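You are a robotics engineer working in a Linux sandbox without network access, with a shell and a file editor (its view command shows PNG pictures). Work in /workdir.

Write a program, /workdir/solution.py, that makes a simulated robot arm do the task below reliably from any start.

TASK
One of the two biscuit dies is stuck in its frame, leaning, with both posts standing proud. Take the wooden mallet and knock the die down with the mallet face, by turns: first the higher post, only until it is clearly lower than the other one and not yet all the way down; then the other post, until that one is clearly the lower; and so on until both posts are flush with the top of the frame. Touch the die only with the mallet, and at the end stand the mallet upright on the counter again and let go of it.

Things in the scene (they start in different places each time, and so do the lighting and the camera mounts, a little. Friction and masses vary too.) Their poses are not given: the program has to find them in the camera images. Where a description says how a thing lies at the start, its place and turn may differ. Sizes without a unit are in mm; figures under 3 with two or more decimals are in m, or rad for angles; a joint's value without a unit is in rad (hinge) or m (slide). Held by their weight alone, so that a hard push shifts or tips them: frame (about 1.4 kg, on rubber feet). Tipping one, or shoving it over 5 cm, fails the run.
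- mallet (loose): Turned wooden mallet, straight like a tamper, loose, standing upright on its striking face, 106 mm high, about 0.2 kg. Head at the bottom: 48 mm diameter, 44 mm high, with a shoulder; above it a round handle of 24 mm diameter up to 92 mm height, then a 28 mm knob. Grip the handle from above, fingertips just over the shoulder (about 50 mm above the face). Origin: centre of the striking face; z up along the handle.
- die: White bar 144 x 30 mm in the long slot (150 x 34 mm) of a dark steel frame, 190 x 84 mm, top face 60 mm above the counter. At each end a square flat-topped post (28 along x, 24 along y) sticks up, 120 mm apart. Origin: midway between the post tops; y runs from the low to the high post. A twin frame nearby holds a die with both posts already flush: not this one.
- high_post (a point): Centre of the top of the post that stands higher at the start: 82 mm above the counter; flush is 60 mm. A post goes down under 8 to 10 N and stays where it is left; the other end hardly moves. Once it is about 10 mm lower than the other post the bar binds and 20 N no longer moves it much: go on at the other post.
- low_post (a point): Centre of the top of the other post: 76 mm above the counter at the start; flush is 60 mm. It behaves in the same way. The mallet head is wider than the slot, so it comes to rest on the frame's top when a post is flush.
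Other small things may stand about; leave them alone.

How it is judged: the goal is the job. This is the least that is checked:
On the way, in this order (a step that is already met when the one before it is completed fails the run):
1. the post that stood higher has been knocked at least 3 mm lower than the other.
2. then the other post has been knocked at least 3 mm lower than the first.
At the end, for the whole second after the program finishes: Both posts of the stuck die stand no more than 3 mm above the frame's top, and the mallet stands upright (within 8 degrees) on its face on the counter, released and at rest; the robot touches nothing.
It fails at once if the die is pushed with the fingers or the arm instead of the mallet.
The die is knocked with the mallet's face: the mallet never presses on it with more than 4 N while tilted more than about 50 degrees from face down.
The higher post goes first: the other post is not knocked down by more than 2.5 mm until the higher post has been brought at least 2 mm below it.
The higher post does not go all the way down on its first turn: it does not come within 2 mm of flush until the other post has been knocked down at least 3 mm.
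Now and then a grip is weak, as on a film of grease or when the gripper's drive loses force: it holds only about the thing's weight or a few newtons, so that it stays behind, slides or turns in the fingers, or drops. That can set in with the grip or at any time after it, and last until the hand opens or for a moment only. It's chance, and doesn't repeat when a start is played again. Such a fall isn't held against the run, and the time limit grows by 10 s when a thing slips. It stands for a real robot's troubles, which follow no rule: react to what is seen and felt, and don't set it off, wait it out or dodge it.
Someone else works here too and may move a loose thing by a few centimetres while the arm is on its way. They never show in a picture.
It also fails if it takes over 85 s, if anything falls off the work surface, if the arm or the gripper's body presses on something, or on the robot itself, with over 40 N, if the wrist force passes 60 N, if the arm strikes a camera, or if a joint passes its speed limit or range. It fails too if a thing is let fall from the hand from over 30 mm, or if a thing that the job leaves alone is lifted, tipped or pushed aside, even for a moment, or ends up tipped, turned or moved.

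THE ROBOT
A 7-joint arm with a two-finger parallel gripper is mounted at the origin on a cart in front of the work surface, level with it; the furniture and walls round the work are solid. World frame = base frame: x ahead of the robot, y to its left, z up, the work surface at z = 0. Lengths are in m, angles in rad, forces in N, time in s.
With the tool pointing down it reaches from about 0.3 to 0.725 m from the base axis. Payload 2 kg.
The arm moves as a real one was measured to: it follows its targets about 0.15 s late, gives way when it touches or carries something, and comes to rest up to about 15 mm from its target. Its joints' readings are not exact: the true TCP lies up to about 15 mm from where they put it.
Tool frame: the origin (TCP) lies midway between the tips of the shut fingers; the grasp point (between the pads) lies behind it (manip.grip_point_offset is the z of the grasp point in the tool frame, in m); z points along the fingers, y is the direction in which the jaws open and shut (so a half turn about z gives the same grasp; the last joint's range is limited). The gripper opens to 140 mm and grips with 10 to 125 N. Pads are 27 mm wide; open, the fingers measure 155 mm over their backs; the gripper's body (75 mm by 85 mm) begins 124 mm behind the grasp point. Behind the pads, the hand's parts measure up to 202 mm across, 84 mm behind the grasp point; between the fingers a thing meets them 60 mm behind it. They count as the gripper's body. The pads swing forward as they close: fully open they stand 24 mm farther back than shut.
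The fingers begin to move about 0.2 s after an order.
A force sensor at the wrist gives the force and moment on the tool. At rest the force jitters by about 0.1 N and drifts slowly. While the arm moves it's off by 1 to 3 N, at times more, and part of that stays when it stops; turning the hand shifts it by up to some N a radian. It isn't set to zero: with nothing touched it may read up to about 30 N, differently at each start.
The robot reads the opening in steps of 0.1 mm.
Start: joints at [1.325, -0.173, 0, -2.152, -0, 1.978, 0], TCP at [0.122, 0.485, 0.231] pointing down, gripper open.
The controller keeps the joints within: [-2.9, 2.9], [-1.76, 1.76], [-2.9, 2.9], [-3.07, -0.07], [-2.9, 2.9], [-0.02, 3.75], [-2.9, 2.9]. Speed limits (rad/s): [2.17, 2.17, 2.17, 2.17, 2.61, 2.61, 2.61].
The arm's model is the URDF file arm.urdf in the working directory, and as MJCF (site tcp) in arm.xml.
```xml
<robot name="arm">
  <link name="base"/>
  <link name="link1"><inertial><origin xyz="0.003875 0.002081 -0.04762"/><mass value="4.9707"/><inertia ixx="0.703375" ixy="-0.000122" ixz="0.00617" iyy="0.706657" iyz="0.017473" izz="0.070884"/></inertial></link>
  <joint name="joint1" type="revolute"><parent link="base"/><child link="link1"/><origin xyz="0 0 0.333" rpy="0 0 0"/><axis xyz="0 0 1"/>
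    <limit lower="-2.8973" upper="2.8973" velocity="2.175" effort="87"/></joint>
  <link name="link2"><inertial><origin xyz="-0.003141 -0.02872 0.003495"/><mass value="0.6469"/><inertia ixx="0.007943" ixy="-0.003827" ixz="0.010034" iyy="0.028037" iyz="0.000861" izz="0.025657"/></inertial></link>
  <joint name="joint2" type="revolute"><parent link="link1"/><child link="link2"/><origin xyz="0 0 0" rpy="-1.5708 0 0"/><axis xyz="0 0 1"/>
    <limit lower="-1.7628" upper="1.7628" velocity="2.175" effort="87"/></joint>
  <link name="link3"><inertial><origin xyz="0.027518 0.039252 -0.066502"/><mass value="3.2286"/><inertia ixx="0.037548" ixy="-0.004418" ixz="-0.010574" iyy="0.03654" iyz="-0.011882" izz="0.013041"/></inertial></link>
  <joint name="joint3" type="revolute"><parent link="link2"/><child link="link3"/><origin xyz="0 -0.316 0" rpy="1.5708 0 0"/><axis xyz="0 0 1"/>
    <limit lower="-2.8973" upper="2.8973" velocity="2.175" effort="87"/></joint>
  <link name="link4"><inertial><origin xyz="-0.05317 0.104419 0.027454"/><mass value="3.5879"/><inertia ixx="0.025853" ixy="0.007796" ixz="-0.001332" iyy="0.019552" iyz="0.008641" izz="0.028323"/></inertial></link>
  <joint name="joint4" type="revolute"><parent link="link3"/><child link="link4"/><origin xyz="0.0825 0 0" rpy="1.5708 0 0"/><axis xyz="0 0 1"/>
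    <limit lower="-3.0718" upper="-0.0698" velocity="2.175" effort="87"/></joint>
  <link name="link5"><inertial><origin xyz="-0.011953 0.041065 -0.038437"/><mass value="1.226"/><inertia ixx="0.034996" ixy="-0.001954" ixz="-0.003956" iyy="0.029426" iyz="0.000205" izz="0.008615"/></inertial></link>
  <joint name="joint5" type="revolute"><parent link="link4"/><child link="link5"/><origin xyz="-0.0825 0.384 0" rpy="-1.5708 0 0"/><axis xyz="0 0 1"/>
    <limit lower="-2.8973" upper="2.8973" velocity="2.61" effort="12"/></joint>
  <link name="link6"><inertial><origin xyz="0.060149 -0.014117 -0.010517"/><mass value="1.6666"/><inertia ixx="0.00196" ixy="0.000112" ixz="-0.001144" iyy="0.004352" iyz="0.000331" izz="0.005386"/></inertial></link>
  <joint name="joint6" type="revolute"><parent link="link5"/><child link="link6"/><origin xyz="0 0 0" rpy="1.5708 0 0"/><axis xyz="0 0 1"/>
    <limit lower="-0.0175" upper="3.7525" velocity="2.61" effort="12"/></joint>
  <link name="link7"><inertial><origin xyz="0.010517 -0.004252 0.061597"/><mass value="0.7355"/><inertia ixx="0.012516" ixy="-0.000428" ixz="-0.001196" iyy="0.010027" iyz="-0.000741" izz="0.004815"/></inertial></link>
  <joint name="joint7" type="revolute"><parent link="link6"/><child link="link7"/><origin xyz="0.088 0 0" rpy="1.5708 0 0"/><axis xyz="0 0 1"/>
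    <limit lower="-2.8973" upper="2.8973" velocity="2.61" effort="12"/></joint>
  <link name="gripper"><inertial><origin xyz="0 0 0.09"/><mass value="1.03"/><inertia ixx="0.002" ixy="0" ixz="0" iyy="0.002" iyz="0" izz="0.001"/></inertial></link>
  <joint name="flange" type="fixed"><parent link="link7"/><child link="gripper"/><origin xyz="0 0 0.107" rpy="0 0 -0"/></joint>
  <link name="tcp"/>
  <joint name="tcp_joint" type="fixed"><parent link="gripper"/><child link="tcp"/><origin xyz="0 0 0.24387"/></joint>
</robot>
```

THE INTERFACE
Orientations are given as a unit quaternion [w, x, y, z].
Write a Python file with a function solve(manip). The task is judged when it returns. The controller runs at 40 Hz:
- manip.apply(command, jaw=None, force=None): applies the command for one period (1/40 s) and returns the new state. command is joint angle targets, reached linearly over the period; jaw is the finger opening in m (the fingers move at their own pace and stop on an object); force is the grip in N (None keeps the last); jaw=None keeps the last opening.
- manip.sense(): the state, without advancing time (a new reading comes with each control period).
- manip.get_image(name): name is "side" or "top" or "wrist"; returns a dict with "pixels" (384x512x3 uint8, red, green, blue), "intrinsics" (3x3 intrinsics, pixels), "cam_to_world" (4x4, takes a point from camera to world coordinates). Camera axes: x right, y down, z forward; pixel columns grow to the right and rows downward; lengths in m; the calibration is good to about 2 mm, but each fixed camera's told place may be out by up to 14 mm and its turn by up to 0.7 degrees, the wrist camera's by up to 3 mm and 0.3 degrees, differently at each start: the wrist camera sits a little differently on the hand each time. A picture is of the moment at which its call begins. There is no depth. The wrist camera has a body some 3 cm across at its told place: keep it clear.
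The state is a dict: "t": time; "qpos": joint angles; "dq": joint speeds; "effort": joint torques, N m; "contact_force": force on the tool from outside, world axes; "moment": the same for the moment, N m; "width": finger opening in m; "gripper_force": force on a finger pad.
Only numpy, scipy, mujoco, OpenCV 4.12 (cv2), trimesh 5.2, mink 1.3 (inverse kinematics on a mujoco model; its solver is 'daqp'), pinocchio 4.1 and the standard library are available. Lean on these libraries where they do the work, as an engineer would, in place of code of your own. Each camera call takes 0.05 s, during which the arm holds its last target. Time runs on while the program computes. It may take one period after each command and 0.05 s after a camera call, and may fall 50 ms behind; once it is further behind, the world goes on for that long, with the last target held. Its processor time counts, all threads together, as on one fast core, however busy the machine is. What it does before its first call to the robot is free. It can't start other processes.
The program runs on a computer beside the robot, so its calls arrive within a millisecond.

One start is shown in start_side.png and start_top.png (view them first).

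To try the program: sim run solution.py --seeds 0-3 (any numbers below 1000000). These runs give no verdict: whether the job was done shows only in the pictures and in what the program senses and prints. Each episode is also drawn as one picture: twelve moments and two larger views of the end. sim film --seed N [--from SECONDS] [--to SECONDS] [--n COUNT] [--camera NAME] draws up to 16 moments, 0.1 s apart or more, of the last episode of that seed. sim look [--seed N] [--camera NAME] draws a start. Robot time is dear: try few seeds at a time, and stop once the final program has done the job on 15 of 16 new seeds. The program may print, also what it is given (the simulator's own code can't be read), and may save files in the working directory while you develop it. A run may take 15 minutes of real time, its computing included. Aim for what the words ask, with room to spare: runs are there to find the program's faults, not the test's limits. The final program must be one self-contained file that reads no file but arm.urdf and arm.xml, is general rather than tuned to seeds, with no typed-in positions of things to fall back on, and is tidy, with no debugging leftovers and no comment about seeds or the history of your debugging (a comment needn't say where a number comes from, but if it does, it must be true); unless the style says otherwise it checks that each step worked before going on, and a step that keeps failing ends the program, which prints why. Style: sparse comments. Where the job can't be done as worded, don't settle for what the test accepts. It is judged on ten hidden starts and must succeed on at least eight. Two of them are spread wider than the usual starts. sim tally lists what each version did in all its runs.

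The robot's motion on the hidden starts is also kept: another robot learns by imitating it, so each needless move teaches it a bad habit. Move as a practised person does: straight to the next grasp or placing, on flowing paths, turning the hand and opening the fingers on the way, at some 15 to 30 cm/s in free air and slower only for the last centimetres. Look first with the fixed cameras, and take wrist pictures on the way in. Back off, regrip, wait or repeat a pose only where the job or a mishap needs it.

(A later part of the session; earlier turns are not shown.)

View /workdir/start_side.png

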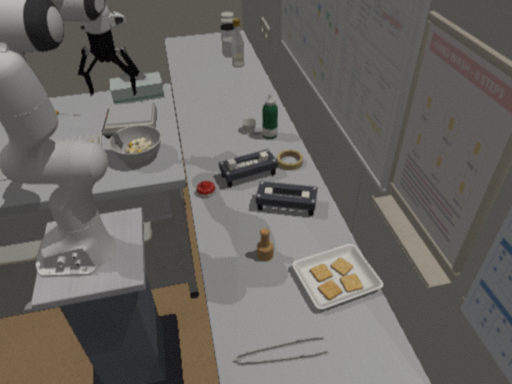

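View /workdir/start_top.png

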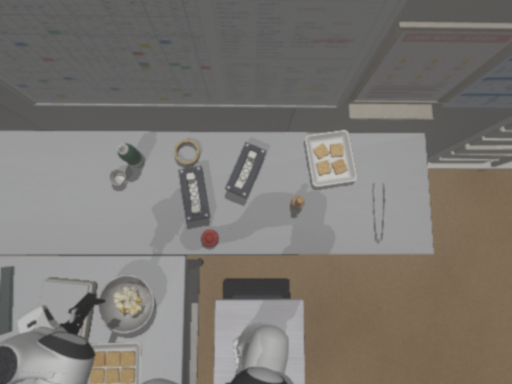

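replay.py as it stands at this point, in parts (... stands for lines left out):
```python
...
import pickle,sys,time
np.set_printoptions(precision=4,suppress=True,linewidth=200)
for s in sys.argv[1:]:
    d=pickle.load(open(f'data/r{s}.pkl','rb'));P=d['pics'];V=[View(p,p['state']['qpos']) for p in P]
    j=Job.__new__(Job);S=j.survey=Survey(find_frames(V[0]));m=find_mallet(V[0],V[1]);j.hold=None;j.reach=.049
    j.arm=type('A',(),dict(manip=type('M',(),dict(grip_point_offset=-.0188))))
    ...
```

```bash
cd /workdir; cp solution.py old1.py; cat > work.py <<'E'
"""Knock a stuck biscuit die flush with the mallet, post by post, and stand the mallet back."""
from collections import deque
from functools import cached_property
from itertools import product

import cv2
import mink
import mujoco
import numpy as np
from scipy.optimize import least_squares
from scipy.spatial.transform import Rotation

cv2.setNumThreads(1)

DT = 1 / 40
UP = np.array([0., 0., 1.])

FRAME_TOP = 0.060
FRAME_HALF = np.array([0.095, 0.042])
SCREW_TOP = 0.062
SCREWS = np.array([[-1, -1], [-1, 1], [1, -1], [1, 1]]) * (0.086, 0.031)
POSTS = np.array([[-0.06, 0], [0.06, 0]])
POST_HALF = np.array([0.012, 0.014])
PROUD = np.array([0.022, 0.016])
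LEVELS = np.arange(-0.005, 0.0285, 0.0005)

HEAD = 0.024
# Head, handle and knob as (radius, height) rings.
MALLET = [[(0.0226, 0), (HEAD, 0.004), (HEAD, 0.044)],
          [(0.012, 0.044), (0.012, 0.092)],
          [(0.012, 0.092), (0.0136, 0.098), (0.0136, 0.101), (0.0117, 0.106)]]
GRIP_HEIGHT = 0.048
GRIP_FORCE = 80
JAW_OPEN, JAW_WIDE = 0.064, 0.14
HOVER, LOOKOUT = 0.145, 0.2

LEAD = 0.010  # most that a post is driven below the other
CLEARLY = 0.0045
FLUSH = 0.002
SOLID = 14  # force on a post that is bound or flush

CRUISE, LIFT, NEAR, STROKE, LANDING = 0.28, 0.2, 0.14, 0.07, 0.04
ACCEL = 0.8

# The arm's servo, identified from its logged joint torques and motion.
K_JOINT = np.diag([40., 30, 50, 25, 35, 25, 10])
K_FLANGE = np.diag([750.] * 3 + [15.] * 3)
D_JOINT = np.diag([4.5, 6.3, 5.5, 5.5, 3, 2, 1])
D_FLANGE = np.diag([37.] * 3 + [2.] * 3)
FRICTION = np.array([0.5, 0.9, 0.6, 0.75, 0.6, 0.7, 0.4])
LAG = 4

MODEL = mujoco.MjModel.from_xml_path("arm.xml")
DATA = mujoco.MjData(MODEL)


class Failure(Exception):
    pass


class Slipped(Exception):
    pass


def wrap(angle, period=2 * np.pi):
    return (angle + period / 2) % period - period / 2


def azimuth(p):
    return np.arctan2(p[1], p[0])


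def unit(v):
    return v / (np.linalg.norm(v) + 1e-12)


def at(xy, z):
    return np.array([xy[0], xy[1], z])


def apart(p, q):
    return np.hypot(p[0] - q[0], p[1] - q[1])


def level_axis(angle):
    return np.array([np.cos(angle), np.sin(angle), 0])


def tool_pose(q):
    DATA.qpos[:] = q
    mujoco.mj_kinematics(MODEL, DATA)
    T = np.eye(4)
    T[:3, :3], T[:3, 3] = DATA.site_xmat[0].reshape(3, 3), DATA.site_xpos[0]
    return T


def on_plane(pose, xy, z):
    """World points, at height z, of points xy given in the planar pose (x, y, turn)."""
    c, s = np.cos(pose[2]), np.sin(pose[2])
    x, y = np.moveaxis(np.asarray(xy), -1, 0)
    return np.stack(np.broadcast_arrays(pose[0] + c * x - s * y, pose[1] + s * x + c * y, z), -1)


# ---------------------------------------------------------------- vision

class View:
    def __init__(self, image, state):
        self.rgb, self.K, self.T = image["pixels"], image["intrinsics"], image["cam_to_world"]
        self.joints = np.array([state["qpos"], state["dq"]])
        self.grey = cv2.cvtColor(self.rgb, cv2.COLOR_RGB2GRAY).astype(np.float32)

    def depth(self, points):
        return (points - self.T[:3, 3]) @ self.T[:3, 2]

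    def project(self, points):
        uv = (points - self.T[:3, 3]) @ self.T[:3, :3] @ self.K.T
        return uv[..., :2] / uv[..., 2:]

    def backproject(self, uv, z):
        ray = self.T[:3, :3] @ np.linalg.solve(self.K, [uv[0], uv[1], 1.])
        return self.T[:3, 3] + ray * (z - self.T[2, 3]) / ray[2]

    def sees(self, point, margin):
        (u, v), (rows, columns) = self.project(point), self.grey.shape
        return self.depth(point) > 0.1 and -margin < u < columns + margin and -margin < v < rows + margin

    def rectify(self, pose, z, size, step):
        corners = np.float32([[0, 0], [1, 0], [1, 1], [0, 1]]) * np.float32(size)
        uv = self.project(on_plane(pose, (corners - np.array(size) / 2) * step, z))
        H = cv2.getPerspectiveTransform(corners, np.float32(uv))
        return cv2.warpPerspective(self.grey, H, size, flags=cv2.INTER_LINEAR | cv2.WARP_INVERSE_MAP,
                                   borderMode=cv2.BORDER_REPLICATE), H

    @cached_property
    def tint(self):
        """Log red/green and green/blue ratios, relative to the picture's greys."""
        log = np.log(cv2.GaussianBlur(self.rgb, (3, 3), 0.6).astype(np.float32) + 4)
        rg, gb = log[..., 0] - log[..., 1], log[..., 1] - log[..., 2]
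        pale = (self.grey > 60) & (abs(rg) < 0.12) & (abs(gb) < 0.16)
        return rg - np.median(rg[pale][::7]), gb - np.median(gb[pale][::7])

    @cached_property
    def wood(self):
        rg, gb = self.tint
        return (rg + gb > 0.23) & (rg > 0.07) & (gb > 0.08) & (self.grey > 22)

    @cached_property
    def fingers(self):
        dark = self.grey < 0.3 * np.percentile(self.grey[::6, ::6], 80)
        return cv2.dilate(np.uint8(dark), np.ones((5, 5), np.uint8)) > 0

    def wood_blobs(self, least, most):
        """(mask, centre pixel) of the wood-coloured patches in front of the robot."""
        _, labels, stats, centres = cv2.connectedComponentsWithStats(np.uint8(self.wood))
        for k in np.flatnonzero((stats[:, 4] > least) & (stats[:, 4] < most)):
            place = self.backproject(centres[k], 0.03)
            if 0.25 < np.hypot(*place[:2]) < 0.8 and place[0] > 0.2:
                yield labels == k, centres[k]


def find_frames(top):
    """Planar poses of the two frames: dark oblongs with a light bar, on a light ground."""
    step, size, centre = 0.003, (200, 440), np.array([0.52, 0, 0])
    plan = np.log(top.rectify(centre, FRAME_TOP, size, step)[0] + 20)
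    y, x = np.mgrid[-40:41, -40:41] * step
    turns = np.radians(np.arange(0, 180, 7.5))
    scores = []
    for a in turns:
        along, across = abs(x * np.cos(a) + y * np.sin(a)), abs(y * np.cos(a) - x * np.sin(a))
        body = (along < FRAME_HALF[0]) & (across < FRAME_HALF[1])
        ground = (along < 0.107) & (across < 0.054) & ~body
        bar = (along < 0.072) & (across < 0.013)
        steel = body & ((along > 0.076) | (across > 0.018))
        kernel = (bar / bar.sum() + ground / ground.sum()) / 2 - steel / steel.sum()
        scores.append(cv2.filter2D(plan, -1, np.float32(kernel), borderType=cv2.BORDER_REPLICATE))
    scores, frames = np.array(scores), []
    for _ in range(2):
        k, j, i = np.unravel_index(scores.argmax(), scores.shape)
        if scores[k, j, i] < 0.2:
            raise Failure("the top camera does not show two frames")
        frames.append([*(centre[:2] + (np.array([i, j]) - np.array(size) / 2) * step), turns[k]])
        scores[:, np.hypot(*np.ogrid[-j:size[1] - j, -i:size[0] - i]) * step < 0.085] = -1
    return np.array(frames)


def bright_spots(plan):
    """Centres of the screw-sized light spots in a plan of 1 mm pixels."""
    radii = np.hypot(*np.mgrid[-9:10, -9:10])
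    core, rim = radii < 3.1, (radii > 6.9) & (radii < 8.1)
    inner, outer = (cv2.filter2D(plan, -1, np.float32(part / part.sum())) for part in (core, rim))
    contrast = inner / (outer + 5)
    spots = []
    for v, u in np.argwhere((contrast > 1.2) & (contrast == cv2.dilate(contrast, np.ones((11, 11))))):
        centre = np.array([u, v], float)
        for _ in range(2):
            patch = cv2.getRectSubPix(plan, (19, 19), tuple(centre))
            dark, light = np.median(patch[rim]), np.median(patch[core])
            patch = (patch - dark) / max(light - dark, 1)
            m = cv2.moments(np.clip(2.5 * patch - 1, 0, 1) * (radii < 7))
            if not 4.1 < np.sqrt(m["m00"] / np.pi) < 5.6 or np.percentile(patch[rim], 85) > 0.6:
                break
            centre += m["m10"] / m["m00"] - 9, m["m01"] / m["m00"] - 9
        else:
            spots.append(centre)
    return np.reshape(spots, (-1, 2))


def find_screws(view, frame):
    """Indices and pixels of the frame's visible corner screws; none unless two or more agree."""
    size = (340, 230)
    best, best_cost = ([], []), 0.
    if not view.sees(at(frame, SCREW_TOP), 60):
        return best
    plan, H = view.rectify(frame, SCREW_TOP, size, 0.001)
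    spots = bright_spots(plan)
    seen, model = (spots - np.array(size) / 2) @ (0.001, 0.001j), SCREWS @ (1, 1j)
    near = [[k for k in np.argsort(abs(seen - m))[:4] if abs(seen[k] - m) < 0.075] for m in model]
    for choice in product(*([-1, *options] for options in near)):
        ids = np.flatnonzero(np.array(choice) >= 0)
        picks = np.array(choice)[ids]
        if len(ids) < 2 or len(set(picks)) < len(ids):
            continue
        a, b = model[ids] - model[ids].mean(), seen[picks] - seen[picks].mean()
        turn = np.vdot(a, b) / np.vdot(a, a)
        shift = seen[picks].mean() - turn * model[ids].mean()
        cost = (abs(shift) / 0.025) ** 2 + (np.angle(turn) / 0.1) ** 2 + ((abs(turn) - 1) / 0.025) ** 2
        cost -= 15 * (len(ids) - 1)
        if cost < best_cost and abs(a * turn - b).max() < 0.003:
            best, best_cost = (ids, cv2.perspectiveTransform(spots[picks][None], H)[0]), cost
    return best


def post_scores(view, frame, rise=0.):
    """For each post and each of LEVELS, how much of its top's outline lies on an edge; zeros if unseen."""
    along, one = np.linspace(-0.8, 0.8, 7), np.ones(7)
    outline = np.r_[np.c_[one, along], np.c_[-one, along], np.c_[along, one], np.c_[along, -one]]
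    samples = []
    for side in (-0.001, 0.001):
        xy = POSTS[:, None, None] + outline * POST_HALF + side * np.trunc(outline)
        uv = view.project(on_plane(frame, xy, FRAME_TOP + rise + LEVELS[:, None]))
        samples.append(cv2.remap(view.grey, np.float32(uv.reshape(-1, len(outline), 2)), None, cv2.INTER_LINEAR))
    inside, outside = samples
    edge = np.tanh(4 * (inside - outside) / (inside + outside + 1)) * (np.minimum(inside, outside) > 15)
    scores = edge.sum(1).reshape(2, -1)
    return scores * (scores.max(1, keepdims=True) > 11)


def post_heights(scores):
    """Heights above the frame's top; nan where the scores have no sharp peak."""
    weight = np.clip(scores - 0.8 * scores.max(1, keepdims=True), 0, None) + 1e-12
    weight /= weight.sum(1, keepdims=True)
    mean = weight @ LEVELS
    sharp = (weight @ LEVELS ** 2 - mean ** 2 < 0.0015 ** 2) & (scores.max(1) > 14)
    return np.where(sharp, mean, np.nan)


def mallet_outline(view, face, axis):
    side = unit(np.cross(axis, [0, 1, 0] if abs(axis[2]) > 0.5 else UP))
    angles = np.linspace(0, 2 * np.pi, 28, endpoint=False)
    ring = np.outer(np.cos(angles), side) + np.outer(np.sin(angles), np.cross(axis, side))
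    parts = [view.project(np.vstack([face + h * axis + r * ring for r, h in part])) for part in MALLET]
    return [uv[cv2.convexHull(np.float32(uv), returnPoints=False)[:, 0]] for uv in parts]


def outline_distance(outline, pixels):
    distances = []
    for hull in outline:
        edge = np.roll(hull, -1, 0) - hull
        normal = edge[:, ::-1] * (1, -1) / (np.hypot(*edge.T)[:, None] + 1e-9)
        distances.append((pixels @ normal.T - (hull * normal).sum(1)).max(1))
    return np.min(distances, 0)


def silhouette(view, face, axis=UP):
    mask = np.zeros(view.grey.shape, np.uint8)
    for hull in mallet_outline(view, face, axis):
        cv2.fillConvexPoly(mask, np.int32(hull * 16), 1, shift=4)
    return mask > 0


def overlap(a, b):
    return (a & b).sum() / max((a | b).sum(), 1)


def fit_mallet(view, start, z, lying=False):
    """Fit a mallet with its face at height z to the wood's outline, from start = (x, y, turn).

    Returns (face, axis), or None if it doesn't fit."""
    def pose(p):
        return at(p, z), level_axis(p[2]) if lying else UP

    edge = view.wood & (cv2.erode(np.uint8(view.wood), cv2.getStructuringElement(cv2.MORPH_CROSS, (3, 3))) == 0)
    pixels = np.argwhere(edge & ~view.fingers)[:, ::-1].astype(float)
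    pixels = pixels[outline_distance(mallet_outline(view, *pose(start)), pixels) < 12]
    if len(pixels) < 30:
        return None
    pixels, spread = pixels[::len(pixels) // 80 + 1], np.array([0.02, 0.02, 0.3])

    def residuals(p):  # the mask's rim lies 0.8 pixels inside the true outline
        return np.r_[outline_distance(mallet_outline(view, *pose(p)), pixels) + 0.8, (p - start) / spread]

    fit = least_squares(residuals, start, x_scale=spread, loss="soft_l1", f_scale=0.5, max_nfev=10, ftol=0.01)
    shape = silhouette(view, *pose(fit.x)) & ~view.fingers
    if np.mean(abs(fit.fun) < 1.5) < 0.5 or (view.wood & shape).sum() < 0.7 * shape.sum():
        return None
    return pose(fit.x)


def track_mallet(view, guess):
    """Face centre of the mallet standing within some centimetres of guess, or None."""
    middle = guess + 0.04 * UP
    if not view.sees(middle, -25):
        return None
    shape = np.uint8(silhouette(view, guess))
    halo = cv2.dilate(shape, np.ones((9, 9), np.uint8))
    x, y, w, h = cv2.boundingRect(halo)
    kernel = np.float32(2. * shape - halo)[y:y + h, x:x + w]
    reach = int(0.08 * view.K[0, 0] / view.depth(middle))
    evidence = np.pad(np.float32(np.where(view.wood, 1, np.where(view.fingers, 0, -1))), reach)
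    match = cv2.matchTemplate(evidence[y:y + h + 2 * reach, x:x + w + 2 * reach], kernel, cv2.TM_CCORR)
    shift = np.array(cv2.minMaxLoc(match)[3]) - reach
    pose = fit_mallet(view, at(view.backproject(view.project(middle) + shift, middle[2]), 0), guess[2])
    return pose and pose[0]


def find_mallet(top, side):
    """Face centre of the standing mallet: the wood-coloured patch that has its shape in both fixed views."""
    def candidates(view):
        for blob, centre in view.wood_blobs(50, 1500):
            face = at(view.backproject(centre, 0.04), 0)
            yield overlap(blob, silhouette(view, face)), face

    pairs = [(a + b - 3 * apart(p, q), (p + q) / 2) for (a, p), (b, q) in product(candidates(top), candidates(side))]
    score, face = max(pairs, key=lambda pair: pair[0], default=(0, None))
    if score < 0.9:
        raise Failure("the fixed cameras do not show the mallet")
    return face


def fallen_mallet(view, support):
    """(face, axis) of the mallet lying on the counter, or standing at the height support(place); or None."""
    guesses = []
    for blob, centre in view.wood_blobs(400, 6000):
        points = np.array([view.backproject(uv, HEAD) for uv in np.argwhere(blob)[::25, ::-1]])
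        length = np.linalg.svd(points - points.mean(0), full_matrices=False)[2][0]
        for axis in (length, -length):
            guesses.append((blob, view.backproject(centre, HEAD) - 0.042 * axis, axis))
        for z in (0, FRAME_TOP):
            z = support(view.backproject(centre, z + 0.04))
            guesses.append((blob, at(view.backproject(centre, z + 0.04), z), UP))
    guesses.sort(key=lambda g: -overlap(g[0], silhouette(view, *g[1:])))
    for blob, face, axis in guesses[:4]:
        pose = fit_mallet(view, at(face, azimuth(axis)), face[2], lying=axis[2] < 0.5)
        if pose and overlap(blob & ~view.fingers, silhouette(view, *pose) & ~view.fingers) > 0.78:
            return pose
    return None


class Survey:
    """The arm's calibration and the frames' poses, adjusted together to the screws seen from the wrist.

    The unknowns are the offsets of joints 2 to 7, the camera mount's turn and shift, the exposure's lag,
    and then the poses. A frame that turns out to have been moved is given a further pose."""
    ARM_SPREAD = np.r_[[0.015] * 6, [0.003] * 3, [0.0015] * 3, 0.008]
    POSE_SPREAD = np.array([0.02, 0.02, 0.12])
    PIXEL_NOISE = 0.3

    def __init__(self, frames):
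        self.prior = np.r_[0 * self.ARM_SPREAD, frames.ravel()]
        self.x, self.cost = self.prior.copy(), 0.
        self.current = [0, 1]
        self.told_mount = None
        self.joints, self.sightings = [], []
        self.scores = np.zeros((2, 2, len(LEVELS)))

    def poses(self, x):
        return x[len(self.ARM_SPREAD):].reshape(-1, 3)

    @property
    def offsets(self):
        return np.r_[0, self.x[:6]]

    @property
    def frames(self):
        return self.poses(self.x)[self.current]

    def cameras(self, x, joints):
        mount, offsets = np.eye(4), np.r_[0, x[:6]]
        mount[:3, :3], mount[:3, 3] = cv2.Rodrigues(x[6:9])[0], x[9:12]
        return np.array([tool_pose(q + offsets - x[12] * dq) for q, dq in joints]) @ (self.told_mount @ mount)

    def correct(self, view):
        if self.told_mount is None:
            self.told_mount = np.linalg.inv(tool_pose(view.joints[0])) @ view.T
        view.T = self.cameras(self.x, [view.joints])[0]
        return view

    def adjust(self, K, sightings, start, prior):
        table = np.array(sightings)
        picture, pose, screw = table[:, :3].astype(int).T
        spread = np.r_[self.ARM_SPREAD, np.tile(self.POSE_SPREAD, len(self.poses(prior)))]

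        def residuals(x):
            T = self.cameras(x, self.joints)[picture]
            points = on_plane(self.poses(x)[pose].T, SCREWS[screw], SCREW_TOP)
            uv = np.einsum("ni,nij->nj", points - T[:, :3, 3], T[:, :3, :3]) @ K.T
            return np.r_[(uv[:, :2] / uv[:, 2:] - table[:, 3:]).ravel() / self.PIXEL_NOISE, (x - prior) / spread]

        return least_squares(residuals, start, x_scale=spread, ftol=0.01, max_nfev=8)

    def add(self, view):
        self.joints.append(view.joints)
        for f in range(2):
            ids, pixels = find_screws(view, self.frames[f])
            if not len(ids):
                continue
            for pose, extra in ((self.current[f], []), (len(self.poses(self.x)), self.frames[f])):
                sightings = self.sightings + [(len(self.joints) - 1, pose, i, *uv) for i, uv in zip(ids, pixels)]
                prior = np.r_[self.prior, extra]
                fit = self.adjust(view.K, sightings, np.r_[self.x, extra], prior)
                if fit.cost > self.cost + 10:
                    continue
                view.T = self.cameras(fit.x, [view.joints])[0]
                scores = post_scores(view, self.poses(fit.x)[pose])
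                if scores.any() or len(ids) > 2:
                    self.x, self.cost, self.prior, self.sightings = fit.x, fit.cost, prior, sightings
                    self.current[f] = pose
                    self.scores[f] += scores
                self.correct(view)
                break

    def revisit(self, view, f):
        """Renew frame f's pose from one picture and return its posts' heights; None if it wasn't made out."""
        before = self.frames[f]
        ids, pixels = find_screws(view, before)
        if not len(ids):
            return None

        def residuals(p):
            error = view.project(on_plane(p, SCREWS[ids], SCREW_TOP + p[3])) - pixels
            return np.r_[error.ravel() / self.PIXEL_NOISE, p[3] / 0.0015]

        fit = least_squares(residuals, np.r_[before, 0], method="lm")
        scores = post_scores(view, fit.x[:3], fit.x[3])
        if fit.cost > 20 or not (scores.any() or len(ids) > 2 or apart(fit.x, before) < 0.008):
            return None
        self.poses(self.x)[self.current[f]] = fit.x[:3]
        return post_heights(scores)

    def gap(self, points):
        """Level distance from each point to the nearer frame."""
        local = [on_plane([0, 0, -f[2]], points[..., :2] - f[:2], 0)[..., :2] for f in self.frames]
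        return np.linalg.norm(np.clip(np.abs(local) - FRAME_HALF, 0, None), axis=-1).min(0)

    def stuck_die(self):
        """Index of the frame whose posts stand proud, and their heights; None while that is unclear."""
        def support(f, heights):
            return sum(row[abs(LEVELS - h) < 0.0012].max() for row, h in zip(self.scores[f], heights))

        cases = list(product(range(2), (PROUD, PROUD[::-1])))
        evidence = np.array([support(f, heights) + support(1 - f, (0, 0)) for f, heights in cases])
        second, best = np.argsort(evidence)[-2:]
        return cases[best] if evidence[best] - evidence[second] > 12 else None


# ---------------------------------------------------------------- motion

def closing_speed(distance):
    return min(np.sqrt(1.3 * ACCEL * distance), distance / (3 * DT))


class Arm:
    """Steers the TCP along blended straight legs, making up for the servo's lag, friction and sag."""

    def __init__(self, manip):
        self.manip, self.state = manip, manip.sense()
        q = self.state["qpos"]
        self.config = mink.Configuration(MODEL, q)
        self.limits = [mink.ConfigurationLimit(MODEL, min_distance_from_limits=0.08)]
        self.aim = mink.FrameTask("tcp", "site", 1., 0.5)
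        self.elbow = mink.PostureTask(MODEL, [0, 0, 0.03, 0, 0, 0, 0])
        self.elbow.set_target(np.zeros(7))
        T = tool_pose(q)
        self.pos, self.vel = T[:3, 3], np.zeros(3)
        self.angles, self.spin = np.array([azimuth(T[:, 0]), 0]), np.zeros(2)  # yaw, pitch
        self.recent = deque([np.r_[self.pos, self.angles]] * 8, 8)
        self.plan, self.plan_time, self.target = deque([q] * (LAG + 1), LAG + 1), self.time, q
        self.offsets, self.true_offsets = np.zeros(7), np.zeros(7)
        self.trim, self.slack = np.zeros(7), np.zeros(7)
        self.forces = deque([self.state["contact_force"][2]] * 10, 10)
        self.pressing, self.push = False, 0.
        self.jaw = None
        self.leg = 0

    @property
    def tcp(self):
        return tool_pose(self.state["qpos"] + self.true_offsets)[:3, 3]

    @property
    def time(self):
        return self.state["t"]

    def advance(self, velocity, spin):
        change = velocity - self.vel
        size = np.array([np.hypot(*change[:2])] * 2 + [abs(change[2])])
        self.vel = self.vel + change * ACCEL * DT / np.maximum(size, ACCEL * DT)
        self.spin = self.spin + np.clip(spin - self.spin, -4 * DT, 4 * DT)
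        self.pos, self.angles = self.pos + self.vel * DT, self.angles + self.spin * DT
        self.recent.append(np.r_[self.pos, self.angles])
        smooth = np.mean(self.recent, 0)
        hand = mink.SO3.from_matrix(Rotation.from_euler("ZYX", [*smooth[3:], np.pi]).as_matrix())
        self.aim.set_target(mink.SE3.from_rotation_and_translation(hand, smooth[:3]))
        for _ in range(2):
            dq = mink.solve_ik(self.config, [self.aim, self.elbow], 1., "daqp", damping=1e-3, limits=self.limits)
            self.config.integrate_inplace(dq, 1.)
        self.plan.append(self.config.q)
        self.offsets += 0.12 * (self.true_offsets - self.offsets)

    def step(self, velocity=np.zeros(3), spin=np.zeros(2)):
        self.advance(velocity, spin)
        self.state = self.manip.sense()
        self.plan_time = max(self.plan_time, self.time - 3 * DT) + DT
        if self.plan_time < self.time + DT / 2:  # still catching up after a picture
            return
        q = self.plan[-1]
        dq, ddq = (q - self.plan[-2]) / DT, (q - 2 * self.plan[-2] + self.plan[-3]) / DT ** 2
        J = np.zeros((6, 7))
        mujoco.mj_jacBody(MODEL, self.config.data, J[:3], J[3:], MODEL.nbody - 1)
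        stiffness, damping = K_JOINT + J.T @ K_FLANGE @ J, D_JOINT + J.T @ D_FLANGE @ J
        self.slack = np.clip(self.slack + dq * DT / 0.002, -1, 1)
        if self.pressing:
            self.pressing = self.push > 0 or self.vel[2] <= 0 or tool_pose(self.plan[0])[2, 3] < self.tcp[2]
        else:
            error = self.plan[0] - self.offsets - self.state["qpos"]
            gain = 3 / (1 + (np.linalg.norm(self.vel) / 0.1) ** 2)
            self.trim = np.clip(self.trim + gain * DT * stiffness @ error, -4 * FRICTION, 4 * FRICTION)
        torque = (self.trim + FRICTION * self.slack + damping @ dq + self.config.get_inertia_matrix() @ ddq
                  - self.push * J[2])
        self.target = q - self.offsets + np.linalg.solve(stiffness, torque)
        self.state = self.manip.apply(self.target, jaw=self.jaw, force=GRIP_FORCE)
        self.forces.append(self.state["contact_force"][2])

    def wait(self, seconds, until=lambda: False):
        end = self.time + seconds
        while self.time < end and not until():
            self.step()

    def follow(self, route, yaw=None, pitch=0., turn_legs=None, corner=0.03, watch=lambda: False):
        """Run through route() = [(point, speed), ...], read anew each period; True if watch() cut it short.

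        The hand turns to yaw and pitch during the first turn_legs legs (by default all but the last)."""
        angles = np.array([self.angles[0] if yaw is None else yaw, pitch])
        start, self.leg = self.pos, 0
        while not watch():
            legs = route()
            point, speed = legs[self.leg]
            heading = unit(point - (legs[self.leg - 1][0] if self.leg else start))
            distance = (point - self.pos) @ heading
            aside = point - self.pos - distance * heading
            to_turn = abs(angles - self.angles).max()
            turning = legs[self.leg:turn_legs or max(len(legs) - 1, 1)]
            if self.leg + 1 < len(legs):
                onward = legs[self.leg + 1][0] - point
                bend = min(corner, np.linalg.norm(onward) / 2) * np.linalg.norm(unit(onward) - heading) / np.sqrt(2)
                if distance < bend + 0.002 and (len(turning) != 1 or to_turn < 0.3):
                    self.leg += 1
                    continue
                carry = max(unit(onward) @ heading, 0) * legs[self.leg + 1][1] * (distance > 0)
            elif np.linalg.norm(point - self.pos) < 0.0005 and to_turn < 0.01:
                return False
            else:
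                carry = 0
            speed = np.sign(distance) * min(speed, np.hypot(carry, closing_speed(abs(distance))))
            left = sum(np.linalg.norm(p - s) / v for s, (p, v) in zip([self.pos] + [p for p, _ in turning], turning))
            self.step(heading * speed + unit(aside) * min(closing_speed(np.linalg.norm(aside)), CRUISE),
                      np.clip((angles - self.angles) / max(0.8 * left, 0.2), -1.2, 1.2))
        return True

    def press(self, route, limit, travel=np.inf, shove=0., watch=lambda: False, **options):
        """Follow a route that ends downward and bear down until the force reaches limit or the load has
        given by travel. Returns the Touch, or None if watch() broke the move off before contact."""
        touch, broken_off = Touch(self), False

        def done():
            nonlocal broken_off
            if touch.met is None and watch():
                broken_off = True
                return True
            if self.leg < len(route()) - 1:
                return False
            touch.update()
            if touch.met is None:
                return False
            self.pressing, self.push = True, max(self.push, shove)
            return touch.force > limit or touch.travel > travel

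        try:
            stopped = self.follow(route, watch=done, **options)
            while not stopped and self.push < 22:
                self.pressing, self.push = True, self.push + 14 * DT
                self.step()
                stopped = done()
        finally:
            self.push = 0.
        return None if broken_off else touch

    def picture(self, name):
        if self.vel.any():  # the target stands still during the call, so run it ahead
            self.manip.apply(self.target + 2 * (self.plan[-1] - self.plan[-2]))
        state = self.manip.sense()
        view = View(self.manip.get_image(name), state)
        self.state = self.manip.sense()
        return view


class Touch:
    """Feels for the load under the tool during a downward move."""

    def __init__(self, arm):
        self.arm = arm
        self.zero, self.force = np.inf, 0.
        self.met = self.z = None
        self.sinking = 0.

    @property
    def travel(self):
        """How far the load will have given if the arm lets up now."""
        return self.met - self.z + 3 * self.sinking * (self.force < SOLID)

    def update(self):
        forces, z = list(self.arm.forces), self.arm.tcp[2]
        self.z, self.sinking = z, (self.z or z) - z
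        if self.met is None:
            self.zero = min(self.zero + 0.05, np.median(forces[:-2]))
        self.force = forces[-1] - self.zero
        if self.met is None and self.force > 4:
            self.met = z


# ---------------------------------------------------------------- the job

class Job:
    def __init__(self, manip):
        self.arm = Arm(manip)
        self.first_views = {name: self.arm.picture(name) for name in ("top", "side")}
        self.survey = Survey(find_frames(self.first_views["top"]))
        self.mallet = find_mallet(**self.first_views)
        self.mallet_seen, self.looked = False, -np.inf
        self.home = self.home_gap = None
        self.die = self.heights = self.turn = None
        self.grip = self.held_pixels = None
        self.reach = GRIP_HEIGHT  # from the TCP down to the mallet's face

    def look(self):
        view = self.survey.correct(self.arm.picture("wrist"))
        self.looked = self.arm.time
        return view

    def due(self, period=0.25):
        return self.arm.time - self.looked > period

    def survey_frames(self, view):
        self.survey.add(view)
        self.arm.true_offsets = self.survey.offsets

    def finger_gap(self, xy, yaw):
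        pads = np.array(list(product((-0.014, 0, 0.014), (-1, 1)))) * (1, JAW_OPEN / 2 + 0.01)
        return self.survey.gap(on_plane(at(xy, yaw), pads, 0)).min()

    def clear_yaw(self, xy, preferred):
        """The yaw nearest to preferred at which the open fingers keep clear of both frames."""
        preferred = azimuth(xy) + np.clip(preferred - azimuth(xy), -1.2, 1.2)
        return preferred + max(np.radians(np.arange(-80, 81, 10)),
                               key=lambda turn: min(self.finger_gap(xy, preferred + turn), 0.02) - 0.003 * abs(turn))

    # ---- fetching the mallet

    def spot_mallet(self, view):
        """True if the mallet stands where it was thought to."""
        face = track_mallet(view, self.mallet)
        self.mallet_seen = face is not None
        if face is None:
            return False
        shift, self.mallet = apart(face, self.mallet), face
        return shift < 0.008

    def descent(self):
        return [(self.mallet + z * UP, speed) for z, speed in ((HOVER, CRUISE), (0.075, NEAR), (GRIP_HEIGHT, 0.09))]

    def approach(self):
        """Swing over both frames and down around the mallet's handle; False if that was broken off."""
        arm, start = self.arm, self.arm.pos
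        middle = self.survey.frames[:, :2].mean(0)
        via, end = at(middle - 0.08 * unit(middle), LOOKOUT), at(self.mallet, HOVER + 0.01)
        u = apart(via, start) / (apart(via, start) + apart(end, via))
        control = (via - (1 - u) ** 2 * start - u ** 2 * end) / (2 * u * (1 - u))
        curve = [((1 - s) ** 2 * start + 2 * s * (1 - s) * control + s ** 2 * end, s) for s in np.arange(1, 13) / 14]

        def route():
            return [(p + s ** 4 * at(self.mallet - end, 0), CRUISE) for p, s in curve] + self.descent()

        def watch():
            away, sinking = apart(arm.pos, self.mallet), arm.leg > len(curve)
            if away < 0.07:
                arm.jaw = JAW_OPEN
            if arm.pos[2] < 0.065 or not self.due() or away > 0.25 and self.survey.gap(arm.pos) > 0.2:
                return False
            view = self.look()
            if arm.pos[2] > 0.115:
                self.survey_frames(view)
            as_thought = away < 0.25 and self.spot_mallet(view)
            if sinking and arm.pos[2] < 0.125:
                return not as_thought or self.survey.stuck_die() is None
            return sinking and self.mallet_seen and not as_thought

        yaw = self.clear_yaw(self.mallet, azimuth(self.mallet))
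        return not arm.follow(route, yaw, turn_legs=len(curve) + 1, corner=0.04, watch=watch)

    def identify_die(self):
        """Pick out the stuck die, passing over the frames again if the way in did not show it."""
        arm = self.arm

        def watch():
            if self.due():
                self.survey_frames(self.look())
            if arm.tcp[2] > 0.12:
                arm.jaw = JAW_WIDE
            return self.survey.stuck_die() is not None

        for frame in sorted(self.survey.frames, key=lambda f: apart(f, arm.pos)):
            if self.survey.stuck_die() is None:
                legs = [(at(arm.pos, LOOKOUT), NEAR), (at(frame, LOOKOUT), NEAR)]
                arm.follow(lambda: legs, azimuth(frame), turn_legs=2, watch=watch)
        if self.survey.stuck_die() is None:
            raise Failure("could not tell which die is stuck")
        self.die, heights = self.survey.stuck_die()
        self.heights, self.turn = heights.copy(), heights.argmax()

    def reach_again(self):
        """Rise, and come down around the handle afresh; False if that was broken off."""
        arm = self.arm
        arm.jaw = JAW_OPEN
        above = at(arm.pos, max(arm.pos[2], self.mallet[2] + HOVER))

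        def watch():
            if arm.leg < 2 or arm.pos[2] - self.mallet[2] < 0.065 or not self.due():
                return False
            return not self.spot_mallet(self.look())

        yaw = self.clear_yaw(self.mallet, arm.angles[0])
        return not arm.follow(lambda: [(above, NEAR)] + self.descent(), yaw, turn_legs=2, corner=0.015, watch=watch)

    def squeeze(self):
        arm = self.arm
        arm.wait(0.075)
        arm.jaw = 0.
        arm.wait(0.8, until=lambda: arm.state["gripper_force"] > 0.4 * GRIP_FORCE)
        view = self.look()
        self.grip = arm.state["width"], arm.state["gripper_force"]
        print("grip", arm.time, self.grip, arm.tcp - self.mallet)  #D
        return view if 0.021 < self.grip[0] < 0.03 and self.grip[1] > 0.4 * GRIP_FORCE else None

    def release(self):
        self.arm.jaw = JAW_OPEN
        self.arm.wait(1., until=lambda: self.arm.state["width"] > 0.032)

    def settle_again(self):
        """With the fingers open around the handle, line up for a fresh grip; False if it isn't there."""
        self.arm.wait(0.15)
        if not self.spot_mallet(self.look()) or apart(self.mallet, self.arm.tcp) > 0.012:
            return False
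        return not self.arm.follow(lambda: [(self.mallet + GRIP_HEIGHT * UP, STROKE)])

    def pick(self, in_place):
        for _ in range(5):
            if not in_place:
                if not self.mallet_seen:
                    self.retrieve()
                in_place = self.reach_again()
            elif view := self.squeeze():
                held = view.wood & silhouette(view, at(self.arm.tcp, self.mallet[2]))
                self.held_pixels = cv2.erode(np.uint8(held), np.ones((3, 3), np.uint8)) > 0
                self.reach = self.arm.tcp[2] - self.mallet[2]
                if self.home is None:
                    self.home, self.home_gap = self.mallet, self.survey.gap(self.mallet)
                return
            else:
                self.release()
                in_place = self.settle_again()
        raise Failure("could not grip the mallet")

    def check_grip(self, view=None):
        width, force = self.arm.state["width"], self.arm.state["gripper_force"]
        moved = view is not None and (self.held_pixels & (sum(view.tint) < 0.12)).sum() > 30
        if view is not None and (self.held_pixels & (sum(view.tint) < 0.12)).sum(): print("gone", (self.held_pixels & (sum(view.tint) < 0.12)).sum())  #D
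        if moved or abs(width - self.grip[0]) > 0.0007 or force < 0.7 * self.grip[1]:
            print("SLIP", self.arm.time, width, force, moved)  #D
            raise Slipped

    # ---- knocking

    def post(self, index):
        return on_plane(self.survey.frames[self.die], POSTS[index], FRAME_TOP + self.heights[index])

    def measure_posts(self, view):
        """True if the frame was made out. Touch is the finer gauge, so only a clear difference counts."""
        seen = self.survey.revisit(view, self.die)
        print("posts", round(self.arm.time, 2), seen, self.heights)  #D
        if seen is not None:
            self.heights = np.where(abs(seen - self.heights) > 0.003, np.maximum(seen, 0), self.heights)
        return seen is not None

    def next_post(self):
        """The post whose turn it is; None when both are flush."""
        if self.heights.max() < FLUSH:
            return None
        mine, other = self.heights[self.turn], self.heights[1 - self.turn]
        return 1 - self.turn if mine < FLUSH or mine < other - CLEARLY else self.turn

    def knocking_yaw(self):
        """A yaw with the jaws roughly along the die, so that the wrist camera sees both posts."""
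        frame, yaw = self.survey.frames[self.die], self.arm.angles[0]
        near = azimuth(frame) + np.clip(yaw - azimuth(frame), -0.6, 0.6)
        square = near + wrap(frame[2] + np.pi / 2 - near, np.pi)
        return np.clip(yaw, square - 0.35, square + 0.35)

    def knock(self, post):
        """One stroke on a post, broken off if the picture on arrival calls for something else."""
        arm = self.arm
        goal = self.heights[1 - post] - LEAD
        level = FRAME_TOP + self.reach
        hover = level + self.heights.max() + 0.022
        start, aim = at(arm.pos, hover), self.post(post)
        confirmed = False

        def route():
            return [(start, LIFT), (at(aim, hover), CRUISE), (at(aim, level + max(goal, -0.002)), STROKE)]

        def watch():
            nonlocal aim, confirmed
            self.check_grip()
            away = apart(arm.tcp, aim)
            if confirmed or arm.leg == 0 or not (away < 0.06 and self.due(0.05) or 0.14 < away < 0.2 and self.due()):
                return False
            view = self.look()
            seen = self.measure_posts(view)
            self.check_grip(view)
            shift, aim = apart(self.post(post), aim), self.post(post)
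            confirmed = seen and away < 0.06
            return self.next_post() != post or confirmed and shift > 0.008 or not seen and away < 0.015

        travel = self.heights[post] - goal if goal > 0 else np.inf
        touch = arm.press(route, SOLID, travel, shove=7., watch=watch, yaw=self.knocking_yaw())
        if touch is None or touch.met is None or touch.met < level + self.heights[post] - 0.012:
            print("broken off")  #D
            return
        print("knock", round(arm.time, 2), np.array([touch.met - level, touch.z - level]), round(touch.force, 1), (arm.tcp - aim)[:2])  #D
        height = self.heights[post] - touch.travel
        if touch.force > SOLID:
            height = min(height, self.heights[1 - post] - 0.007)
        self.heights[post], self.turn = max(height, 0), post

    # ---- putting the mallet down

    def free_spot(self):
        """Where the mallet came from, or the nearest place to it that a moved frame leaves free."""
        spots = [self.home + r * level_axis(a) for r in np.arange(0, 0.07, 0.01) for a in np.arange(0, 6.2, 0.4)]
        return next((p for p in spots if self.survey.gap(p) > min(self.home_gap - 0.004, 0.04)), self.home)

    def set_down(self, droop=0.):
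        """Stand the mallet, which may hang lower by droop, on the counter and let go.

        False if that was broken off because a post is still proud."""
        arm, spot = self.arm, self.free_spot()
        low = self.reach + droop
        hover = FRAME_TOP + low + self.heights.max() + 0.024
        legs = [(at(arm.pos, hover), LIFT), (at(spot, hover), CRUISE),
                (at(spot, low + 0.012), NEAR), (at(spot, self.reach - 0.001), LANDING)]
        if apart(arm.pos, spot) < 0.015:
            legs = legs[2:] if arm.pos[2] > low + 0.012 else legs[3:]
        verify = self.next_post() is None and not droop

        def watch():
            nonlocal verify
            if arm.state["width"] < 0.02:
                raise Slipped
            if not droop and arm.leg < 2:
                self.check_grip()
            if verify and apart(arm.tcp, self.post(self.turn)) > 0.06:
                verify = False
                self.measure_posts(self.look())
                return self.next_post() is not None
            return False

        touch = arm.press(lambda: legs, 4, watch=watch, yaw=self.clear_yaw(spot, arm.angles[0]), turn_legs=2)
        if touch is None:
            return False
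        print("down", arm.time, touch.met and touch.met - self.reach, touch.force)  #D
        self.mallet = spot
        self.release()
        return True

    def withdraw(self):
        """Lift the open hand away; True if the mallet is seen to stand."""
        self.arm.follow(lambda: [(at(self.mallet, HOVER - 0.01), LIFT)])
        self.arm.wait(0.15)
        self.spot_mallet(self.look())
        return self.mallet_seen

    # ---- a dropped mallet

    def support(self, place):
        if self.survey.gap(place) > 0:
            return 0.
        return FRAME_TOP + max(self.heights[i] * (apart(place, self.post(i)) < 0.03) for i in range(2))

    def places_to_search(self):
        """Under the hand first, then wherever the fixed cameras show wood that wasn't there at first."""
        yield self.arm.pos
        for name, first in self.first_views.items():
            view = self.arm.picture(name)
            for blob, centre in view.wood_blobs(40, 1500):
                if first.wood[blob].mean() < 0.6:
                    yield view.backproject(centre, HEAD)

    def search(self):
        arm = self.arm
        arm.jaw = JAW_OPEN

        def watch():
            if arm.tcp[2] > 0.12:
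                arm.jaw = JAW_WIDE

        for place in self.places_to_search():
            legs = [(at(arm.pos, LOOKOUT), LIFT), (at(place, LOOKOUT), CRUISE)]
            arm.follow(lambda: legs, azimuth(place), turn_legs=2, watch=watch)
            last = None
            for _ in range(6):
                arm.wait(0.25)
                pose = fallen_mallet(self.look(), self.support)
                if not pose and not last:
                    break
                if pose and last and apart(pose[0], last[0]) < 0.003:
                    return pose
                last = pose
        raise Failure("the mallet is nowhere to be seen standing or lying on the counter")

    def retrieve(self):
        """Find the mallet, and stand it up if it lies."""
        for _ in range(4):
            face, axis = self.search()
            print("found", self.arm.time, face, axis)  #D
            if axis[2] > 0.5:
                self.mallet, self.mallet_seen = face, True
                return
            self.stand_up(face, axis)
        raise Failure("could not stand the mallet up again")

    def stand_up(self, face, axis):
        """Take the lying mallet with the hand leaning to the knob, and tip it upright at its old place.

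        Without room to lean, it is laid down there instead, turned so that there is."""
        arm, lean = self.arm, np.radians(40)
        handle = face + 0.072 * axis + 0.006 * UP
        wrist = handle + 0.35 * np.sin(lean) * axis
        if self.finger_gap(handle, azimuth(axis)) < 0.003:
            raise Failure("the mallet lies too close to a frame to be gripped")
        if not 0.32 < np.hypot(*wrist[:2]) < 0.68 or self.finger_gap(handle + 0.04 * axis, azimuth(axis)) < 0.01:
            lean = 0.
        yaw = azimuth(handle) + wrap(azimuth(axis) - azimuth(handle), np.pi)
        sense = np.sign(level_axis(yaw) @ axis)
        back = np.cos(lean) * UP + np.sin(lean) * axis
        tips = handle + arm.manip.grip_point_offset * back
        arm.jaw = JAW_OPEN
        arm.follow(lambda: [(tips + 0.13 * back, LIFT), (tips + 0.03 * back, NEAR), (tips, STROKE)],
                   yaw, sense * lean, turn_legs=1)
        if self.squeeze():
            spot = self.mallet if self.home is None else self.free_spot()
            aside = azimuth(spot) - np.pi / 2
            if lean:
                yaw, pitch = aside + np.pi * (sense > 0), sense * (lean - np.pi / 2)
                end = spot + (arm.tcp - face) @ axis * UP + (arm.tcp - face)[2] * level_axis(aside) * -1
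            else:
                yaw, pitch = aside + np.pi * (sense < 0), 0.
                end = at(spot + 0.05 * level_axis(aside), arm.tcp[2])
            arm.follow(lambda: [(at(tips, LOOKOUT - 0.04), LIFT)], pitch=arm.angles[1])
            legs = [(at(end, LOOKOUT - 0.02), LIFT), (end + 0.015 * UP, NEAR), (end, LANDING)]
            arm.press(lambda: legs, 4, yaw=yaw, pitch=pitch, turn_legs=1)
        self.release()
        away = arm.pos - 0.1 * tool_pose(arm.plan[-1])[:3, 2]
        arm.follow(lambda: [(away, NEAR)], pitch=arm.angles[1])

    # ---- the whole job

    def recover(self):
        """After a slip, stand the mallet down if it is still in the hand; True if it can be gripped there."""
        width = self.arm.state["width"]
        try:
            if width > 0.02:
                self.set_down(droop=0.008 if width < 0.026 else 0.04)
                return self.next_post() is not None and self.settle_again()
        except Slipped:
            pass
        self.mallet_seen = False
        return False

    def knock_down(self):
        for _ in range(10):
            if (post := self.next_post()) is not None:
                self.knock(post)
            elif self.set_down():
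                return
        raise Failure("the die does not go down")

    def run(self):
        in_place = self.approach()
        print("survey", self.survey.x[:6], self.survey.x[12].round(4), self.survey.scores.max(-1).ravel(), self.survey.stuck_die(), in_place)  #D
        self.identify_die()
        for _ in range(4):
            self.pick(in_place)
            try:
                self.knock_down()
            except Slipped:
                in_place = self.recover()
                if self.next_post() is not None:
                    continue
            if self.arm.jaw != JAW_OPEN or not self.withdraw():
                self.retrieve()
            if self.mallet[2] == 0:
                print("The die is flush and the mallet stands on the counter.")
                return
            in_place = False
        raise Failure("the mallet keeps slipping")


def solve(manip):
    try:
        Job(manip).run()
    except Failure as reason:
        print("Stopped:", reason)
E
sed -i 's/^cat solution.py wrap.py/grep -v "#D$" work.py > solution.py; cat work.py wrap.py/' go.sh; grep -v '#D$' work.py > solution.py
cat > replay.py <<'E'
from solution import *
import pickle,sys,time
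np.set_printoptions(precision=4,suppress=True,linewidth=200)
for s in sys.argv[1:]:
    d=pickle.load(open(f'data/r{s}.pkl','rb'));P=d['pics'];V=[View(p,p['state']) for p in P]
    S=Survey(find_frames(V[0]));m=find_mallet(V[0],V[1]);n=0;T=0;ms=[];po=[];first=None;dec=None
    for p,v in zip(P[2:],V[2:]):
        if p['name']!='wrist' or p['state']['t']>14: continue
        t=time.process_time();S.correct(v)
        if p['state']['width']>.03:
            if n: continue
            if tool_pose(v.joints[0])[2,3]>.13: S.add(v)
            if dec is None and S.stuck_die(): dec=p['state']['t']
            r=track_mallet(v,m)
            if r is not None: m=r;ms.append(r[:2])
            elif ms: ms.append(ms[-1]*np.nan)
        else:
            n+=1
            if n==1: print(s,len(S.sightings),S.current,'%.1f'%S.cost,S.x[:6],S.x[9:13],S.stuck_die(),dec,S.scores.max(-1).ravel().round());continue
            r=S.revisit(v,S.stuck_die()[0]);po.append(None if r is None else (r*1000).round(1).tolist())
        T=max(T,time.process_time()-t)
    print('    ',((np.array(ms)-m[:2])*1000).round(1).tolist(),'%.3f'%T);print('    ',po)
E
OMP_NUM_THREADS=1 OPENBLAS_NUM_THREADS=1 python replay.py 0 1 2 3 4 5 6 7 8 9 10 11 12
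```

```text
0 36 [0, 1] 6.9 [ 0.004   0.0002 -0.0096  0.0277  0.0015 -0.0275] [-0.0007 -0.0007 -0.0002 -0.    ] (0, array([0.022, 0.016])) 1.6 [ 91. 107. 125. 127.]
     [[0.4, 1.1], [0.5, 1.5], [0.5, 1.7], [0.1, 0.8], [0.0, 0.5], [0.1, 0.2], [0.0, 0.0]] 0.056
     [[21.7, 15.6], [nan, nan], [6.5, nan], [nan, 1.9], [nan, 1.6], [0.6, 1.0], [0.6, nan]]
1 34 [0, 1] 6.0 [ 0.0061  0.0046 -0.0073  0.0244  0.0022 -0.0202] [-0.0001 -0.0007 -0.0004 -0.0002] (0, array([0.022, 0.016])) 0.975 [95. 88. 83. 92.]
     [[-0.6, 0.2], [nan, nan], [-0.0, 0.2], [-0.1, -0.2], [0.0, 0.0]] 0.062
     [None, [nan, nan], [nan, 15.2], [nan, 15.4], [nan, 15.5], [4.3, 14.7], [nan, nan], [nan, 0.9]]
2 26 [2, 1] 4.4 [ 0.0029 -0.0041 -0.0069  0.0175 -0.0004 -0.0223] [-0.0003 -0.0002 -0.0001  0.0014] (0, array([0.022, 0.016])) 1.7083 [ 83. 135.  45.  46.]
     [[-1.6, -2.4], [-1.3, -1.8], [-1.6, -1.8], [-0.6, -0.0], [-0.2, -0.0], [0.0, 0.0]] 0.070
     [None, [22.4, 15.5], [6.6, nan], [nan, nan], [nan, 1.4], [nan, 1.7]]
3 29 [0, 2] 5.8 [ 0.0054 -0.0079 -0.0084  0.0256  0.0016 -0.0244] [-0.001   0.      0.0003 -0.0019] (1, array([0.016, 0.022])) 1.325 [115.  95.  99.  68.]
     [[-1.6, -3.8], [-1.1, -2.1], [-0.1, -0.5], [0.1, -0.1], [0.0, 0.0]] 0.069
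     [None, [15.6, 21.7], [15.2, nan], [nan, nan], [-1.2, nan], [nan, nan]]
4 26 [0, 1] 4.5 [ 0.0043  0.0031 -0.0016  0.0258 -0.0039 -0.023 ] [-0.0008 -0.0001  0.      0.0008] (1, array([0.022, 0.016])) 2.1083 [ 71. 117.  35.  68.]
     [[-0.3, -1.1], [-0.3, -1.0], [-0.1, 0.4], [0.0, 0.0]] 0.063
     [None, [22.0, 15.7], [nan, 15.0], [nan, 15.5], [nan, 15.2], [nan, 15.2], [4.4, nan], [nan, nan], [nan, 0.2]]
5 27 [0, 1] 4.0 [ 0.01   -0.0009  0.0006  0.0224  0.0004 -0.0257] [-0.0009  0.0001  0.0001  0.0008] (0, array([0.016, 0.022])) 1.3167 [112.  61.  60.  58.]
     [[-0.5, -0.9], [0.2, -0.0], [0.4, 0.3], [-0.2, 0.0], [0.0, 0.0]] 0.080
     [None, [15.6, 21.6], [nan, nan], [14.3, 5.4], [nan, nan], [nan, nan], [nan, nan], [nan, -2.0], [nan, -1.5]]
6 29 [0, 1] 6.4 [ 0.0063 -0.0054 -0.011   0.021   0.0065 -0.0204] [-0.0006 -0.0001  0.0003  0.0014] (1, array([0.016, 0.022])) 2.1167 [96. 74. 80. 72.]
     [[0.5, 1.0], [0.5, 1.3], [0.3, 0.3], [0.0, 0.0]] 0.071
     [None, [15.4, 21.8], [nan, nan], [15.7, nan], [0.4, 7.7], [0.8, -4.2]]
7 25 [0, 1] 6.0 [ 0.0051 -0.0005 -0.0087  0.0225  0.0026 -0.0173] [-0.0007 -0.0003  0.0002 -0.    ] (1, array([0.016, 0.022])) 0.6083 [ 97.  88. 107.  49.]
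     [[-0.5, -0.4], [0.2, 0.1], [0.3, 0.2], [0.0, 0.0]] 0.056
     [None, None, [nan, nan], [nan, nan], [nan, 7.0], None]
8 29 [0, 1] 5.2 [ 0.0053 -0.0016 -0.008   0.0192  0.0026 -0.0199] [-0.0008 -0.0008 -0.0001  0.005 ] (0, array([0.016, 0.022])) 1.7333 [47. 73. 99. 72.]
     [[1.5, -1.4], [1.1, 1.2], [0.3, 0.7], [0.0, 0.0], [0.0, 0.0]] 0.065
     [[15.7, 21.8], None, [nan, nan], [nan, nan], [nan, nan], [nan, nan], None]
9 28 [0, 1] 5.9 [ 0.005   0.0074 -0.01    0.0209  0.0077 -0.0235] [-0.0009 -0.0009 -0.      0.005 ] (1, array([0.016, 0.022])) 2.0417 [87. 99. 65. 72.]
     [[-0.1, -7.5], [nan, nan], [0.4, -2.6], [0.1, -0.4], [0.0, 0.0]] 0.062
     [None, [15.4, nan], [15.0, nan], [15.0, nan], [nan, 6.4], [nan, 6.5], [2.5, nan], [2.0, -2.6]]
10 31 [0, 1] 12.4 [ 0.0052  0.0055 -0.0039  0.0256 -0.0011 -0.0226] [ 0.0001 -0.0018 -0.0008 -0.0004] (1, array([0.022, 0.016])) 2.475 [106.  84.  46.  82.]
     [[-1.1, -4.1], [-0.7, -0.2], [-0.7, -1.2], [-0.2, -0.9], [-0.6, -0.6], [0.3, -0.1], [-0.1, 0.0], [-0.2, 0.2], [0.0, 0.0]] 0.063
     [None, None, [nan, 16.0], None, None, None, [nan, 15.6], [4.9, nan]]
11 28 [0, 1] 7.8 [ 0.0022 -0.0027 -0.0093  0.0188  0.0009 -0.0196] [-0.0013 -0.0011 -0.0005  0.0098] (0, array([0.022, 0.016])) 2.4833 [71. 53. 50. 80.]
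     [[0.1, 2.7], [-0.1, 2.2], [0.3, -0.2], [0.1, 0.9], [0.0, -0.1], [0.0, 0.0]] 0.062
     [[nan, 16.3], [nan, 16.3], [7.2, nan], [7.3, nan], [nan, nan], [nan, 2.0]]
12 9 [2, 1] 21.0 [-0.0088  0.0159  0.0013 -0.0115 -0.0138  0.0197] [ 0.0006 -0.0001 -0.0004  0.003 ] (0, array([0.022, 0.016])) 2.8667 [30. 38.  0. 21.]
     [[7.5, -26.2], [-1.8, -13.3], [-1.1, -5.9], [0.0, 0.0]] 0.102
     [None, None, [nan, 17.8], None, None, [nan, 1.1]]
```

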